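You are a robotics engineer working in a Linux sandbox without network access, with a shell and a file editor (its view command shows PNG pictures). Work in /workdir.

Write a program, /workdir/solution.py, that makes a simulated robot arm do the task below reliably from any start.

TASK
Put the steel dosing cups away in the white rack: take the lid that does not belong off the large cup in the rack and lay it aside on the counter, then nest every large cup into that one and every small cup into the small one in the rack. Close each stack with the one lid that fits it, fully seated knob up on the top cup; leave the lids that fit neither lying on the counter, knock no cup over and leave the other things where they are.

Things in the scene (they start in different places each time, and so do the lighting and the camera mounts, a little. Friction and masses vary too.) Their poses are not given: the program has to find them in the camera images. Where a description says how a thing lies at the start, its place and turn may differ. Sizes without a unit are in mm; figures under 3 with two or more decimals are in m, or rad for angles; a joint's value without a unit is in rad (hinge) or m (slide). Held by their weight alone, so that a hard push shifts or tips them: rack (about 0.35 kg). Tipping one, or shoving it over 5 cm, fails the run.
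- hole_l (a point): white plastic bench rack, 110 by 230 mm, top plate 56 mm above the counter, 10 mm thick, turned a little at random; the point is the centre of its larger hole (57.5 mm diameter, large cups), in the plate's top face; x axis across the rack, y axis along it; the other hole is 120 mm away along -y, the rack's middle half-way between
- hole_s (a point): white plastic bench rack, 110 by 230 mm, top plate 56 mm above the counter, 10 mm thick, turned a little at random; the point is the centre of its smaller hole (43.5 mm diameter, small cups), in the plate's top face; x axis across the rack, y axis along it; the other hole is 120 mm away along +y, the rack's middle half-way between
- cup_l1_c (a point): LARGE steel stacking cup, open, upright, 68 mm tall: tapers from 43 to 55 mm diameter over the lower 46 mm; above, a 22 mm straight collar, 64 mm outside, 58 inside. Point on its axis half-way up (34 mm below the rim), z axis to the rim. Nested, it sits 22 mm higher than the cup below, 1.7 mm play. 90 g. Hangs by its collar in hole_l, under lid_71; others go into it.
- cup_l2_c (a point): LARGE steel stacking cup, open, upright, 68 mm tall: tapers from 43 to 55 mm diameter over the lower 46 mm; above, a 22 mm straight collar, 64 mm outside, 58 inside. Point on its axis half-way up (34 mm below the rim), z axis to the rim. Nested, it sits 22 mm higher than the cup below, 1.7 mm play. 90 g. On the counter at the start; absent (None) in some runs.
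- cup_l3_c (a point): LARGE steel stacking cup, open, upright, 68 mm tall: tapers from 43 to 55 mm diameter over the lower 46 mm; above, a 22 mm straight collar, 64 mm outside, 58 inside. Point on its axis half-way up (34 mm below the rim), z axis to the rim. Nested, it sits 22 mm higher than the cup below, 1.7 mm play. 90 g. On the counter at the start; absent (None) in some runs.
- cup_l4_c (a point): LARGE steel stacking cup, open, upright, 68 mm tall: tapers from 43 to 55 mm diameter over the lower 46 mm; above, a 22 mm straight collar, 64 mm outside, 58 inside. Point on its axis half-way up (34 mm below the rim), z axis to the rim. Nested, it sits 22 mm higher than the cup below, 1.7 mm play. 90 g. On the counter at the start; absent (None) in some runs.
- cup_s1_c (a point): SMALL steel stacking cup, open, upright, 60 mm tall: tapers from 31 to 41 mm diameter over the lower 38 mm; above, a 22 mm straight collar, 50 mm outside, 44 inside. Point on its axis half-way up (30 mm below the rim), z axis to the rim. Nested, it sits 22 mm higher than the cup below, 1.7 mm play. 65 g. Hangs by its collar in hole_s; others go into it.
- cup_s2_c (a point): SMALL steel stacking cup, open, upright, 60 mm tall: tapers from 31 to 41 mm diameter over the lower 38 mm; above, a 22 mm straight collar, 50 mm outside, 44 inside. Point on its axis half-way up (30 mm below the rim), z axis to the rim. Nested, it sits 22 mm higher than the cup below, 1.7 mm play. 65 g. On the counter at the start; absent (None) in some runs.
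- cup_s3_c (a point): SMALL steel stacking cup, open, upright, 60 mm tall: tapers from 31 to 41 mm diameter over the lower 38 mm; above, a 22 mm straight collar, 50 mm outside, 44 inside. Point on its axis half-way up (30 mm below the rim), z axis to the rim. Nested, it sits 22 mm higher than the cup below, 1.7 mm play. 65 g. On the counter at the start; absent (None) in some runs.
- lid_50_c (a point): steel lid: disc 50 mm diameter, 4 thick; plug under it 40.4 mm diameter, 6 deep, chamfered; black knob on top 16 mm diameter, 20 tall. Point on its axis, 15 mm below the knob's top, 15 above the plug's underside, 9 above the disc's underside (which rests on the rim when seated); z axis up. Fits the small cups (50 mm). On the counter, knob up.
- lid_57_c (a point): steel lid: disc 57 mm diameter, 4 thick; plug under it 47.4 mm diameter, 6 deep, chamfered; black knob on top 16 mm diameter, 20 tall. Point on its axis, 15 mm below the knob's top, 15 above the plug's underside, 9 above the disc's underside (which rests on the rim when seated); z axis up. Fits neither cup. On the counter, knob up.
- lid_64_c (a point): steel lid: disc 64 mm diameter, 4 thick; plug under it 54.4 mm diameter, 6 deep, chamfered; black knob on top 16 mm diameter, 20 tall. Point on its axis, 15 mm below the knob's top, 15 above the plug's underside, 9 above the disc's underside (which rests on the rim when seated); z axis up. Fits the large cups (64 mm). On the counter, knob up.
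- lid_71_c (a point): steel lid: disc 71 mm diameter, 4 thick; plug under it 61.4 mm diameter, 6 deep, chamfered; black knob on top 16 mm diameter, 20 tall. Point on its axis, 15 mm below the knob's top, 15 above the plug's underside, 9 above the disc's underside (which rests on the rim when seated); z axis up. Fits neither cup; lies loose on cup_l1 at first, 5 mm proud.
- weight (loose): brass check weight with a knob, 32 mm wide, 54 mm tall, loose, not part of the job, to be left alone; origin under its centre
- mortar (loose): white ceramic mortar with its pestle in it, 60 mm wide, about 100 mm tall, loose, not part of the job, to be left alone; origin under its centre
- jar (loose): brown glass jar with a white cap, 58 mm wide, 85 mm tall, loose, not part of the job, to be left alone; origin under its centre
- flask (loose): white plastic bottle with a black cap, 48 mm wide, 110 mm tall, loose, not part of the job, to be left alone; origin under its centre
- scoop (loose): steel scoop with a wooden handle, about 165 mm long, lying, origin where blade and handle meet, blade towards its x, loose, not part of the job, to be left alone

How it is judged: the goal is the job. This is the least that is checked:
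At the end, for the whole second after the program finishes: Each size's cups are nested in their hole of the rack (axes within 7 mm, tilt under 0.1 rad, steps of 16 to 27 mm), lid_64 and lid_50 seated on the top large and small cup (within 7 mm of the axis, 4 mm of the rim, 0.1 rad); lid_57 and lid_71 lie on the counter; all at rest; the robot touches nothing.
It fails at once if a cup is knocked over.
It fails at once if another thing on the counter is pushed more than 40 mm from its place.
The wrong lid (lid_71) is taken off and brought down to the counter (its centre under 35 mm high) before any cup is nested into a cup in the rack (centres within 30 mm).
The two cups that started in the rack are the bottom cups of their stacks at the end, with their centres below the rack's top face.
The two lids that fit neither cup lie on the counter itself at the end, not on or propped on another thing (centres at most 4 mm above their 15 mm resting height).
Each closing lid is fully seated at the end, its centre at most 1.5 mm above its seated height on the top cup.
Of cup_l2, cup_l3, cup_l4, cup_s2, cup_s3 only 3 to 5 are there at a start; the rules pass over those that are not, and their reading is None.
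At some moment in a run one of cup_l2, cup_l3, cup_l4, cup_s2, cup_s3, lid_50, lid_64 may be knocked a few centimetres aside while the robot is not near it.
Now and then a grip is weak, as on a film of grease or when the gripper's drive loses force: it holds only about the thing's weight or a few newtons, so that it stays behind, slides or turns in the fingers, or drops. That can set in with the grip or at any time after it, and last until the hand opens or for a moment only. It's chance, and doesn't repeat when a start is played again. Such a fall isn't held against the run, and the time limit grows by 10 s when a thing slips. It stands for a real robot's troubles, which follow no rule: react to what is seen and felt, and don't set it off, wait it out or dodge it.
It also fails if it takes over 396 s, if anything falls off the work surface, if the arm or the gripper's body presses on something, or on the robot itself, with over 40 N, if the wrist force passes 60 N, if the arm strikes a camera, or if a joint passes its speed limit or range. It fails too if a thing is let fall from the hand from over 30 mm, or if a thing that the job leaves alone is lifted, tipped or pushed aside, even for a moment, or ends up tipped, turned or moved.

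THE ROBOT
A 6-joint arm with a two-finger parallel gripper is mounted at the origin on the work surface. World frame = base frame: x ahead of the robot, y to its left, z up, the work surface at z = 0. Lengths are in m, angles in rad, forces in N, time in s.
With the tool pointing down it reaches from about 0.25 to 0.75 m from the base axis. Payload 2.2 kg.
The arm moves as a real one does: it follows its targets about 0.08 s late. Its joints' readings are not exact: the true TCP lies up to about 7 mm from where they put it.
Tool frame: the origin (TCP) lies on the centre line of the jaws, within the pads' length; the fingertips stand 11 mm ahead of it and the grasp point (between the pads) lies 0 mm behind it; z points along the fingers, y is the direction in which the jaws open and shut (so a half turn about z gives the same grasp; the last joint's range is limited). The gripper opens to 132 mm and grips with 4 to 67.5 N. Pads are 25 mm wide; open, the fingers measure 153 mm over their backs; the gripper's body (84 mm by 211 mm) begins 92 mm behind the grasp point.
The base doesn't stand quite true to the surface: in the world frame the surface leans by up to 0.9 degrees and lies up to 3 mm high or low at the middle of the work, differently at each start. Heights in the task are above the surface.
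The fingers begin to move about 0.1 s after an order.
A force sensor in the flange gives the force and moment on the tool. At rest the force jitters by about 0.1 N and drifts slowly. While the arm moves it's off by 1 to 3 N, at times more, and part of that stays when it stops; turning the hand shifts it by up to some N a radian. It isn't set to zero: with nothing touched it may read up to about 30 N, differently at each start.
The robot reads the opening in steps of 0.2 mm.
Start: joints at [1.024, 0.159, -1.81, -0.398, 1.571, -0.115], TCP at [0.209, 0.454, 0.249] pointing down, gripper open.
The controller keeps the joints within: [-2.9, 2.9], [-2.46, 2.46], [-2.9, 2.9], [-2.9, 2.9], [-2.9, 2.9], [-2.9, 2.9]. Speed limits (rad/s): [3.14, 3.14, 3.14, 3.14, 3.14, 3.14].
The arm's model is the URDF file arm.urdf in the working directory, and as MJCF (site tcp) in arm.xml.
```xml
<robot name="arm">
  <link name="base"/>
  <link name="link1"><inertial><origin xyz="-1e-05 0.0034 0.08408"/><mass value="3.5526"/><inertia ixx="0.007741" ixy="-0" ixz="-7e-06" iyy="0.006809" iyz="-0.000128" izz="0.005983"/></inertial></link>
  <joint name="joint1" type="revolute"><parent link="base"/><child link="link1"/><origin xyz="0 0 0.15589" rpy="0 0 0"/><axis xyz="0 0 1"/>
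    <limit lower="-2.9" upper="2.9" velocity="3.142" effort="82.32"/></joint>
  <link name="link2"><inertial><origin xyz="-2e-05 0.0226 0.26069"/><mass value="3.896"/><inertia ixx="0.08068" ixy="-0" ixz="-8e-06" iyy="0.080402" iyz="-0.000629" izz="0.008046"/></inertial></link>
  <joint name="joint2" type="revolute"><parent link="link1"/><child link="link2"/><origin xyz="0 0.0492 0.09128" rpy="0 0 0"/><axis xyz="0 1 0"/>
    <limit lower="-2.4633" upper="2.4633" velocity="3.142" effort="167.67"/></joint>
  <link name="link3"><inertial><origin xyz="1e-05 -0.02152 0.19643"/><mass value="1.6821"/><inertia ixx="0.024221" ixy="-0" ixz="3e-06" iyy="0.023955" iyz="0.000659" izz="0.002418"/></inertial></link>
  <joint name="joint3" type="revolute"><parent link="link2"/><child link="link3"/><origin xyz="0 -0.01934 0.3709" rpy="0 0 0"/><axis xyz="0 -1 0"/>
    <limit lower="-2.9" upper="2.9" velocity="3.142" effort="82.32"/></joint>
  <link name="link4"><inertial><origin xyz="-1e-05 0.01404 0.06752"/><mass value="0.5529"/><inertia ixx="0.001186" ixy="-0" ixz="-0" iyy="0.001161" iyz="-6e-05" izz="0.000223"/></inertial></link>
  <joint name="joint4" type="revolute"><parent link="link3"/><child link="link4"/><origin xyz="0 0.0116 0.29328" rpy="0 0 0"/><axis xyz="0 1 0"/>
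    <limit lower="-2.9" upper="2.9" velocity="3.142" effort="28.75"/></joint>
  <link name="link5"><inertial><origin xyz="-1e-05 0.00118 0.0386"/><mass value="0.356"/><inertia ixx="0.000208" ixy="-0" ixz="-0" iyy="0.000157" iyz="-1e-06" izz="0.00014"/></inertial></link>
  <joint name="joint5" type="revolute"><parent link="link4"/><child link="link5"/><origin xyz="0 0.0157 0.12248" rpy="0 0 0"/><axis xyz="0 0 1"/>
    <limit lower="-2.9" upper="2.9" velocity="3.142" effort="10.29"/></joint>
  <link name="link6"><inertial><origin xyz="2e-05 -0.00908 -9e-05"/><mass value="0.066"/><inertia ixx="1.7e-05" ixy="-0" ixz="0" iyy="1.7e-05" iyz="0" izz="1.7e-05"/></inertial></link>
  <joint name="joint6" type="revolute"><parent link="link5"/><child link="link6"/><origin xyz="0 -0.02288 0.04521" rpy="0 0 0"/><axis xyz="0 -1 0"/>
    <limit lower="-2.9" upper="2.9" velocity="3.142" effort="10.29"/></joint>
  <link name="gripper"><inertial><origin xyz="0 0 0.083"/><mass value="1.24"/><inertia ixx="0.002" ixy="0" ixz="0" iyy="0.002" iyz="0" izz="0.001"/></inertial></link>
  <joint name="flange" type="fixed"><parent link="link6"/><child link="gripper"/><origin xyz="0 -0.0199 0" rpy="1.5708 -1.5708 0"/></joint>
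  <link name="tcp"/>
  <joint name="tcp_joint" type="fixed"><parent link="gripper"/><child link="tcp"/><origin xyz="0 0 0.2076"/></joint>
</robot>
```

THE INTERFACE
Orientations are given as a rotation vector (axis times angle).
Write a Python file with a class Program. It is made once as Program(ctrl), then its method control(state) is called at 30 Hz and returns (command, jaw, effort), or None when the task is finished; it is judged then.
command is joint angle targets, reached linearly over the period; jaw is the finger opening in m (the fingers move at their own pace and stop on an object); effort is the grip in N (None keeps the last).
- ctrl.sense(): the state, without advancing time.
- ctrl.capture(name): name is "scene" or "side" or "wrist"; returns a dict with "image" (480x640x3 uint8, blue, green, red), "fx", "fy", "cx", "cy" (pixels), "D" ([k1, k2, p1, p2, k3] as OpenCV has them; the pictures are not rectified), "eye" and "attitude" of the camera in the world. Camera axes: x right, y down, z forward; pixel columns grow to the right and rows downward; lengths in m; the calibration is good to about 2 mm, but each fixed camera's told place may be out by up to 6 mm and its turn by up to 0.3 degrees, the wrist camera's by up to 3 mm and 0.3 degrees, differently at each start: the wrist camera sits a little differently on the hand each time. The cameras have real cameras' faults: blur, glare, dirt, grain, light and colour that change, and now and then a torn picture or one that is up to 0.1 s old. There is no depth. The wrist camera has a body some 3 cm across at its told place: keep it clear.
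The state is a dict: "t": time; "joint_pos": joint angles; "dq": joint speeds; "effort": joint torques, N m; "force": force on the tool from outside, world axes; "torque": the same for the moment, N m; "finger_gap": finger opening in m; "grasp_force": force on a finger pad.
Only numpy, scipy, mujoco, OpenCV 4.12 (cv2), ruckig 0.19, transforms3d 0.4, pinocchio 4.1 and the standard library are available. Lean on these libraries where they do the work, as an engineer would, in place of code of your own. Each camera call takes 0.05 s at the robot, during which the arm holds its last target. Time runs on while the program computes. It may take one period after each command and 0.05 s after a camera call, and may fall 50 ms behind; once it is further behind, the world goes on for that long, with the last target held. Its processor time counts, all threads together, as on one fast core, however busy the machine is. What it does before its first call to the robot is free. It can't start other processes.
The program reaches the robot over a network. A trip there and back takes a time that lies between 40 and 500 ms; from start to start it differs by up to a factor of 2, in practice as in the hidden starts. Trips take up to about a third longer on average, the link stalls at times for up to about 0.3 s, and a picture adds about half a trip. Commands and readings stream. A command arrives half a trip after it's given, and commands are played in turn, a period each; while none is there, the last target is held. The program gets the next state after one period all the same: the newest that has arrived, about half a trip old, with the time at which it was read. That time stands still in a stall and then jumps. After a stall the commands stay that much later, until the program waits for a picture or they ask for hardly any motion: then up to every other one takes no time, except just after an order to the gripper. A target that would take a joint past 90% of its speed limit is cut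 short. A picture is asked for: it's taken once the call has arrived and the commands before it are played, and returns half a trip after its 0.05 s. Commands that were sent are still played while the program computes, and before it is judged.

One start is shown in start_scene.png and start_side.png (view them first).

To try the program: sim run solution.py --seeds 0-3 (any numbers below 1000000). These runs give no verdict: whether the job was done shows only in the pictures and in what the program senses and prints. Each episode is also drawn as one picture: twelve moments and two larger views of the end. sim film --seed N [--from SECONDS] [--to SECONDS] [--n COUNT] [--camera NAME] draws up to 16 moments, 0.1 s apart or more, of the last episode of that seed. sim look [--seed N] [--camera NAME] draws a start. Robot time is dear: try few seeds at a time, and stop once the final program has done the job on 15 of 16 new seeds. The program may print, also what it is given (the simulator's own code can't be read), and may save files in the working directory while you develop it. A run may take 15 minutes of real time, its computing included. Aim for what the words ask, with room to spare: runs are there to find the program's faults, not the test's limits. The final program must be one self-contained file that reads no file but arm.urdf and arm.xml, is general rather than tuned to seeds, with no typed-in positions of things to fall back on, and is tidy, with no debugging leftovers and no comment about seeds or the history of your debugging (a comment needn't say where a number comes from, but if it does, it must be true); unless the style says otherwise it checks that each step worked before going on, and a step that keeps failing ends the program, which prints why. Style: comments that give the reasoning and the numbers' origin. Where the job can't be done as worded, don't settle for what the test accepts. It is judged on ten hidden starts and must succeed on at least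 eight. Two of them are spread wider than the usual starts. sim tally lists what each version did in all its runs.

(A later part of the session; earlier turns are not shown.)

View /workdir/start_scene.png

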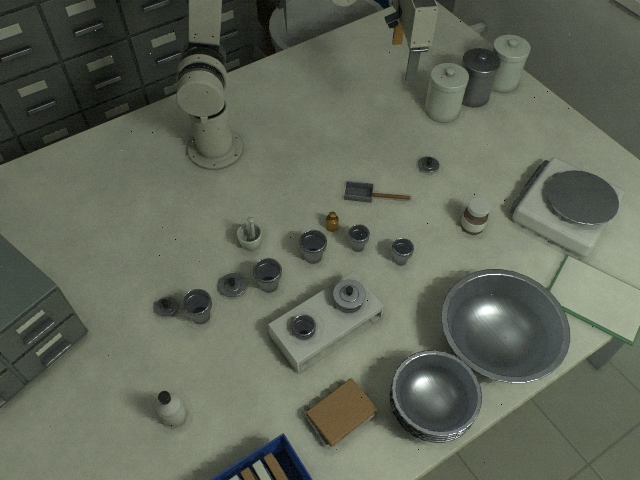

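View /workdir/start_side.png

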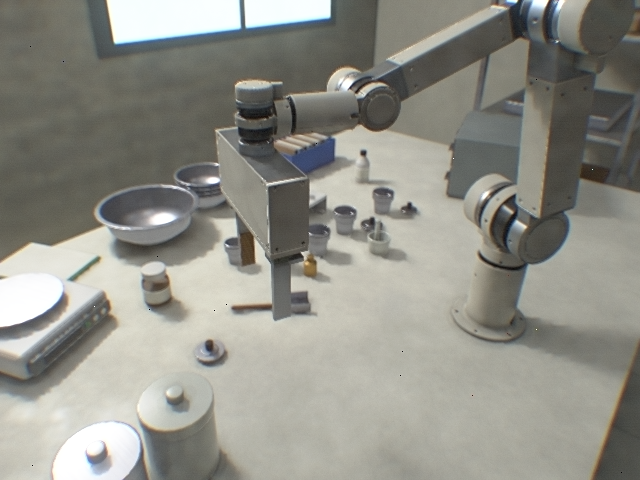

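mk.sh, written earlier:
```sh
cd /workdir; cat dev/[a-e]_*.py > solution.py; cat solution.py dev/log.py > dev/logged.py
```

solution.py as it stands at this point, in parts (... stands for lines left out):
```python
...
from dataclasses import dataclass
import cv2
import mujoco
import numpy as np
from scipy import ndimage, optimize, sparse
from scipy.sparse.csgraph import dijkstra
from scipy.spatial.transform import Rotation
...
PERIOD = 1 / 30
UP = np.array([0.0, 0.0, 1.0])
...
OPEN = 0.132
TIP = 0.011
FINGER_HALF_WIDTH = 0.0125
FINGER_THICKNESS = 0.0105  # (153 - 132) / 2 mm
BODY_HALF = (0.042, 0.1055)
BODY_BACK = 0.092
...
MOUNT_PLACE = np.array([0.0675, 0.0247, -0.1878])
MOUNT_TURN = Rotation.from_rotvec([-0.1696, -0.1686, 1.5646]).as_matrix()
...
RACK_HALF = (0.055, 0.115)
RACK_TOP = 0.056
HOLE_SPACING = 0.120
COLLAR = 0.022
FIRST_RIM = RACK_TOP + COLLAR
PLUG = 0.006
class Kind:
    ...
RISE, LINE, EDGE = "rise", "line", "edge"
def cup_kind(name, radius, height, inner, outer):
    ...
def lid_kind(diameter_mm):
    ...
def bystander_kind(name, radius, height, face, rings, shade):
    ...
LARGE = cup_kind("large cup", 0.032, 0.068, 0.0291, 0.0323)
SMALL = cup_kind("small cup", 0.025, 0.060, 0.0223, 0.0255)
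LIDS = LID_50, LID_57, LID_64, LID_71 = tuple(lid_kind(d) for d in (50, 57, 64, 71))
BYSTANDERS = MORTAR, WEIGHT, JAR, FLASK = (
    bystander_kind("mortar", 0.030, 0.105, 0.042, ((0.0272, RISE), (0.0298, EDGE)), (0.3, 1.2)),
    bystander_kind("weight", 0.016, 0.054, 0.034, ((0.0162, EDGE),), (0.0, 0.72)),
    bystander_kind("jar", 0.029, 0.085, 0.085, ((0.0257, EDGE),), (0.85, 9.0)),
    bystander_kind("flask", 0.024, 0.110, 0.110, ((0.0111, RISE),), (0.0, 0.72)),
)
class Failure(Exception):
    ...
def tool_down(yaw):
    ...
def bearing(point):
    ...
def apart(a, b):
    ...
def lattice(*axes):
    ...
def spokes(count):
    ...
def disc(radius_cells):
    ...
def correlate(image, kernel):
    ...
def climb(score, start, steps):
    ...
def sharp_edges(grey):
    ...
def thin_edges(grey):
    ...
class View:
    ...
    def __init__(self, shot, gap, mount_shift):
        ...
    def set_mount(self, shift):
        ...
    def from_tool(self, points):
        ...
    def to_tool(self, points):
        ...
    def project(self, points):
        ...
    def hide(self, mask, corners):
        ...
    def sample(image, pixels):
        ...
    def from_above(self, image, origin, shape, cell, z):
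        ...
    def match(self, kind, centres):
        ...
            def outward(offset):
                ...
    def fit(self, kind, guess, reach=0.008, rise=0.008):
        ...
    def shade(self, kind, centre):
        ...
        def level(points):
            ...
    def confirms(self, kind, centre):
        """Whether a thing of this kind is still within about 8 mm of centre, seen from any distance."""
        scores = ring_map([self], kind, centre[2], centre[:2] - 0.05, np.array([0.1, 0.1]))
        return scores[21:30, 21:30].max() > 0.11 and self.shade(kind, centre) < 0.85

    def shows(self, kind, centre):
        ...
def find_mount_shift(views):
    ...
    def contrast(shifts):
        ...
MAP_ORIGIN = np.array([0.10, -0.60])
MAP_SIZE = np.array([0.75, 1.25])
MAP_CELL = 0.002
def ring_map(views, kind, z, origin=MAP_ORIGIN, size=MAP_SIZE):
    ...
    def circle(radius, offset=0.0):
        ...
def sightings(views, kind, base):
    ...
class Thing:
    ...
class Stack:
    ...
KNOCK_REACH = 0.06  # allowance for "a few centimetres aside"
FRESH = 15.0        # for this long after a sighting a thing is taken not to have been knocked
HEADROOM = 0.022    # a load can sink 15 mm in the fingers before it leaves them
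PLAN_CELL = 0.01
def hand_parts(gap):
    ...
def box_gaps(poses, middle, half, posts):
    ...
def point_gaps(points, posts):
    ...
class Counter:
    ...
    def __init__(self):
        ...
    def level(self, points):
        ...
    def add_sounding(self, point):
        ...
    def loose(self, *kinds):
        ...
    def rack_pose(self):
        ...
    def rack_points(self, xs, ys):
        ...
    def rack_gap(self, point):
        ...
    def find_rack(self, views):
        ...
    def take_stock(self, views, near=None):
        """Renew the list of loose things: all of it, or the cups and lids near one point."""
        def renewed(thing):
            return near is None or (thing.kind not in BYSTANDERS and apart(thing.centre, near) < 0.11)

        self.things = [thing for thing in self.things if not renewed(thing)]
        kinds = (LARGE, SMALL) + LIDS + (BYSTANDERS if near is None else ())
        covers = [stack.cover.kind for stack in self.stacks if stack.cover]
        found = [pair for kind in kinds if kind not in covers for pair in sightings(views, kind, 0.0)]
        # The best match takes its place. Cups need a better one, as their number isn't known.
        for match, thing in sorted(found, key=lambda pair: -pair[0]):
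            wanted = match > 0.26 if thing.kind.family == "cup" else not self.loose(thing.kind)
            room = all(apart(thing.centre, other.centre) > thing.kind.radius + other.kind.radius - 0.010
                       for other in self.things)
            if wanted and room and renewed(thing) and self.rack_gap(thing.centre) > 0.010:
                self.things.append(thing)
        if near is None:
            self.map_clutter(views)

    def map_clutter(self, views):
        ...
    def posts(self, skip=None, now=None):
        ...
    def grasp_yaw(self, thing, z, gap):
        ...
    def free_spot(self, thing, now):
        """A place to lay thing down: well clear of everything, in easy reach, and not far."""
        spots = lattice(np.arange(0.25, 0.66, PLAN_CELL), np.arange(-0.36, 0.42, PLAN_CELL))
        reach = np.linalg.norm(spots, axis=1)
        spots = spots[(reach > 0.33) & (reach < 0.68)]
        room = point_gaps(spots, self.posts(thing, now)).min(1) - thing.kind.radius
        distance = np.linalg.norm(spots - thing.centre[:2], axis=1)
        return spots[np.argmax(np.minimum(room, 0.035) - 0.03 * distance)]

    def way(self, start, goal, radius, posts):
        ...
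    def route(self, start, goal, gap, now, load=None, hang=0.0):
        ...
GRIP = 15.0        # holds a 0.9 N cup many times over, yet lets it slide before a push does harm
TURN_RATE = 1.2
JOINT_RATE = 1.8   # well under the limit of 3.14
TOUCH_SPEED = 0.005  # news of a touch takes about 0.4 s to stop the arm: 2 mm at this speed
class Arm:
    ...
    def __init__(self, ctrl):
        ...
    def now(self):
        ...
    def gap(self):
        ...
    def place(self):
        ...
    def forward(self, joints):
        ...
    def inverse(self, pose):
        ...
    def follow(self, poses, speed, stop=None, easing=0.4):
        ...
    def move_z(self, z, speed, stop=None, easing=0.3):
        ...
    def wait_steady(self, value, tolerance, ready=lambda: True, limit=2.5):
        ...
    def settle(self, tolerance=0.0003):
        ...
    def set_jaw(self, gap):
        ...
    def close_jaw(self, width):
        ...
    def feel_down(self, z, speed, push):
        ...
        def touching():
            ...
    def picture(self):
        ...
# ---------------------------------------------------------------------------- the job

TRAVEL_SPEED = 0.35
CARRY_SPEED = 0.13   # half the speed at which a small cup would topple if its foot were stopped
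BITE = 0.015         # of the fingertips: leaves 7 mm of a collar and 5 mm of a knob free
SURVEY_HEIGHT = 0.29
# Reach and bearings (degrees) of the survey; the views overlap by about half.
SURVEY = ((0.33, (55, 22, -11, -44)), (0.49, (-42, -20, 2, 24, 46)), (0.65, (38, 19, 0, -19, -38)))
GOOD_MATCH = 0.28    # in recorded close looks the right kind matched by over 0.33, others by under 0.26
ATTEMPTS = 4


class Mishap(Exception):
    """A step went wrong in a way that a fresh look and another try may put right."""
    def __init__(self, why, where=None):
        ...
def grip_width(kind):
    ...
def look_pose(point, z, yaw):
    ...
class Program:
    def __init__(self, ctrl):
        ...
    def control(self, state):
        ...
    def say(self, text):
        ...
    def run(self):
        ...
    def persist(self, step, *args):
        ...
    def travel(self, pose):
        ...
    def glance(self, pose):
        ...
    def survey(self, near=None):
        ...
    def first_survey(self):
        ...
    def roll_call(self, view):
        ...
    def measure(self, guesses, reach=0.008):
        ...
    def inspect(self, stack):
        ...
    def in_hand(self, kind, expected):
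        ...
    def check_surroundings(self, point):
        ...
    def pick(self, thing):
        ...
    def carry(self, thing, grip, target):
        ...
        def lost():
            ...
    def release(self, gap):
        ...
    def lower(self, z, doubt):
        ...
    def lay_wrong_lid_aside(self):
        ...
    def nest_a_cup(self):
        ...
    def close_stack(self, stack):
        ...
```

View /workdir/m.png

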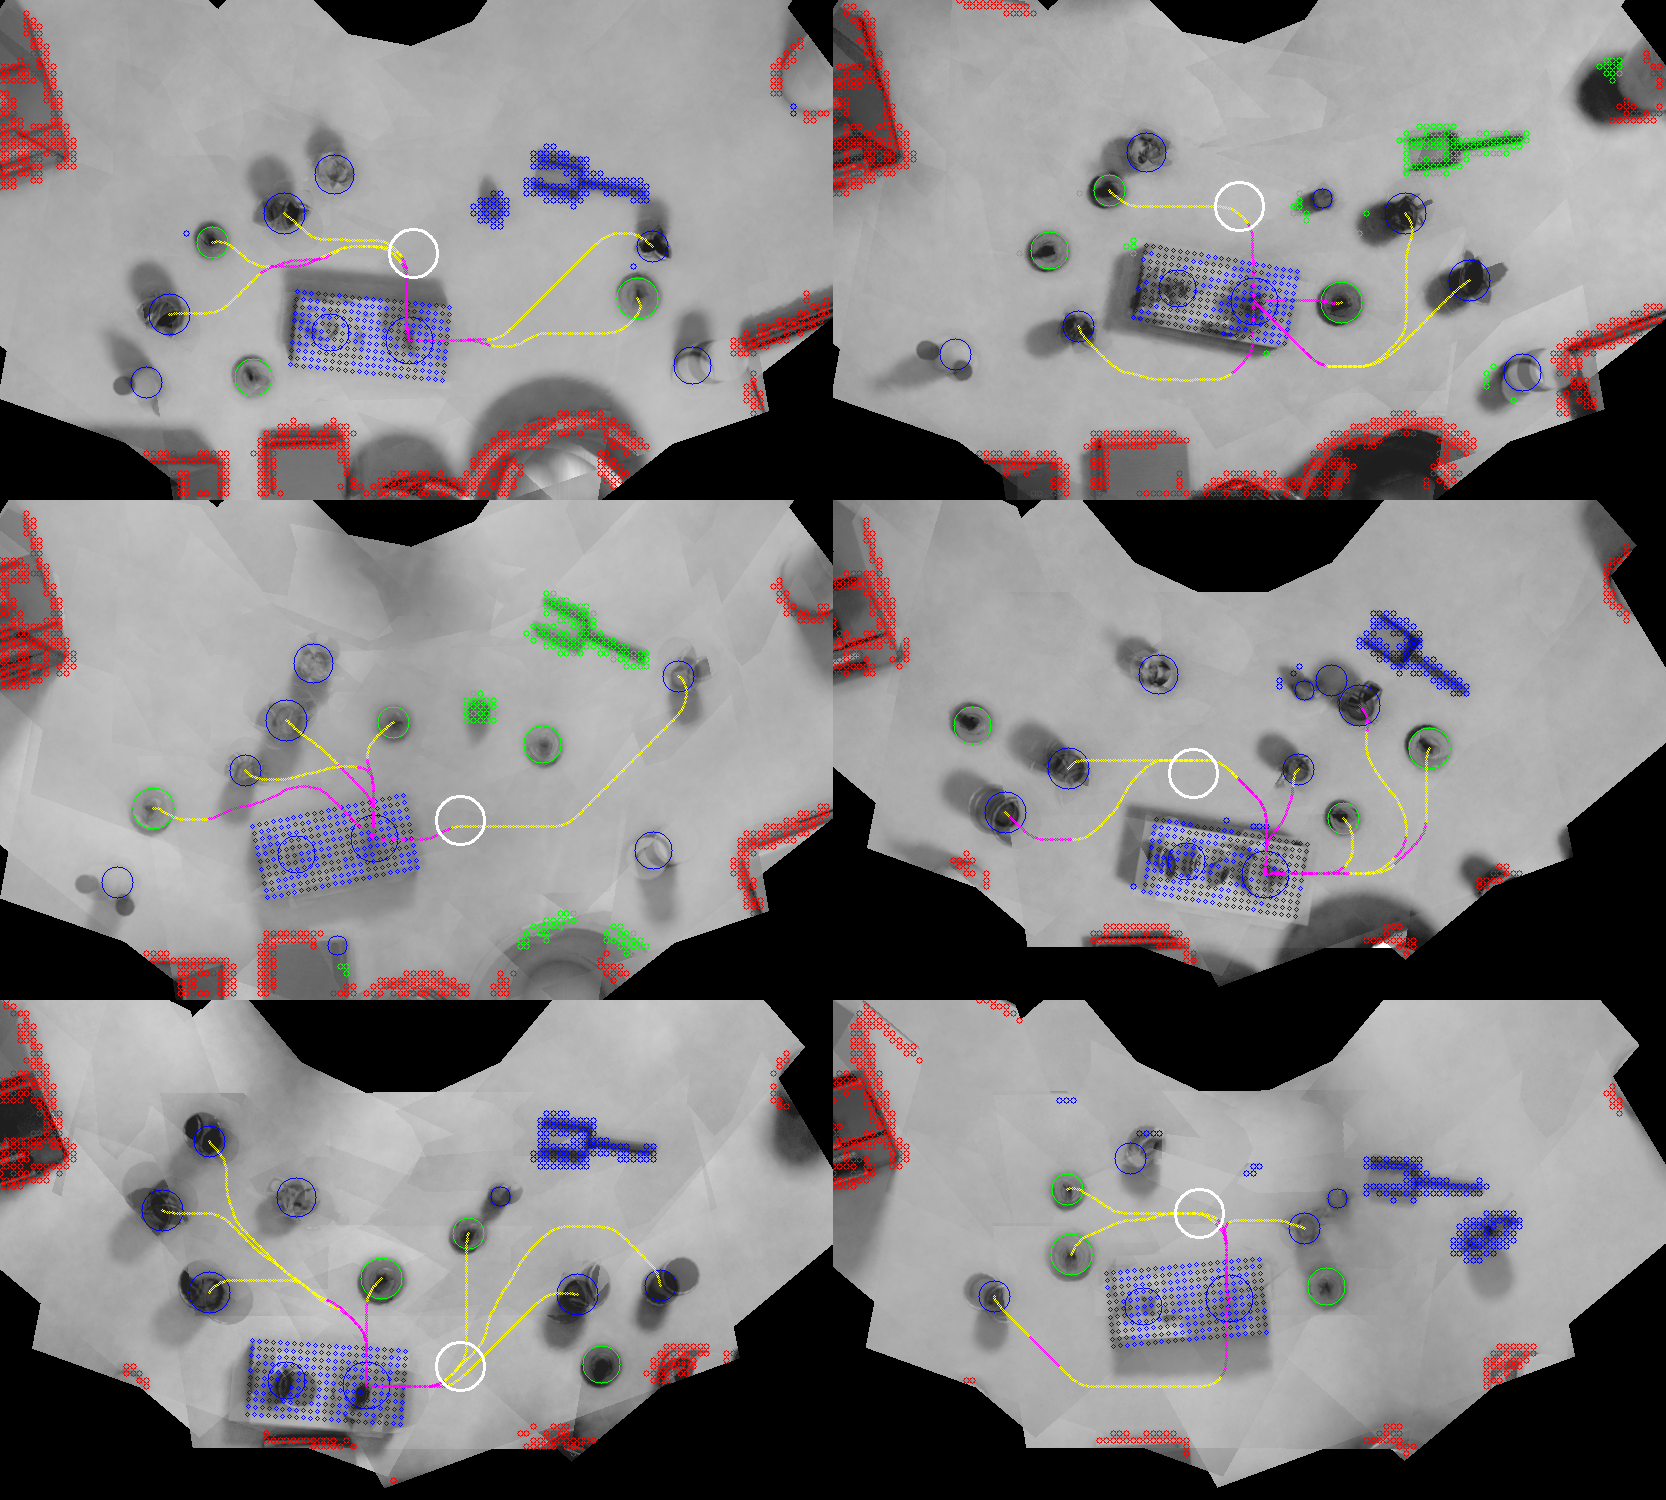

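```bash
cd /workdir; cat > dev/ed.py <<'E'
def sub(f,*pairs):
    s=open(f).read()
    for a,b in zip(pairs[::2],pairs[1::2]):
        assert s.count(a)>=1,(f,a)
        s=s.replace(a,b)
    open(f,'w').write(s)
A,B,C,D,T=['dev/'+n+'.py' for n in('a_head','b_vis','c_map','d_arm','e_task')]
E
PYTHONPATH=dev python3 - <<'E'
from ed import *
sub(C,"""            wanted = match > 0.26 if thing.kind.family == "cup" else not self.loose(thing.kind)
""","""            enough = 0.19 if thing.kind in LIDS + (MORTAR,) else 0.26
            wanted = match > enough and (thing.kind.family == "cup" or not self.loose(thing.kind))
""","# The best match takes its place. Cups need a better one, as their number isn't known.","# The best match takes its place. The rings of the lids and the mortar are the faintest.",
"""        distance = np.linalg.norm(spots - thing.centre[:2], axis=1)
        return spots[np.argmax(np.minimum(room, 0.035) - 0.03 * distance)]""",
"""        distance = np.linalg.norm(spots - thing.centre[:2], axis=1)
        from_rack = box_gaps(self.rack_pose()[None], (0, 0), RACK_HALF, np.pad(spots, ((0, 0), (0, 1))))[0]
        return spots[np.argmax(np.minimum(room, 0.035) + 0.1 * np.minimum(from_rack, 0.17) - 0.03 * distance)]""",
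"well clear of everything, in easy reach, and not far.","well clear of everything, off the way to the rack, not far.")
sub(B,'return scores[21:30, 21:30].max() > 0.11 and','enough = 0.11 if kind.family == "cup" else 0.075  # recorded: true ones gave 0.15 and 0.09 or more\n        return scores[21:30, 21:30].max() > enough and')
sub(T,"((0.33, (55, 22, -11, -44)), (0.49, (-42, -20, 2, 24, 46)), (0.65, (38, 19, 0, -19, -38)))","((0.34, (54, 28, 2, -24, -50)), (0.49, (-45, -27, -8, 11, 30, 49)), (0.64, (44, 24, 3, -18, -38)))")
E
sh dev/mk.sh; python3 - <<'E'
import pickle
from solution import *
for f,p in(('c217',(.416,.138)),('c871',(.414,.118)),('c72',(.398,.134))):
    V=[View(c,.132,np.zeros(3)) for c in pickle.load(open(f'data/{f}.pkl','rb'))[0][2:16]];p=np.r_[p,.034]
    print([round(float(v.shade(WEIGHT,p)),2) for v in V if v.shows(WEIGHT,p)>.7],[(round(float(m),2),t.centre) for m,t in sightings(V,WEIGHT,0)])
E
```

```text
[0.88, 1.19, 1.01, 0.4, 0.36] []
[0.31, 0.92, inf, 0.6, 1.06] [(0.19, array([ 0.77 , -0.096,  0.034]))]
[0.35, 0.85, 0.81, 0.88, 0.75] [(0.38, array([0.4  , 0.132, 0.034]))]
/workdir/solution.py:268: RuntimeWarning: divide by zero encountered in divide
  return np.sqrt(colour[..., 0] / colour[..., 2])
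/workdir/solution.py:268: RuntimeWarning: invalid value encountered in divide
  return np.sqrt(colour[..., 0] / colour[..., 2])
```

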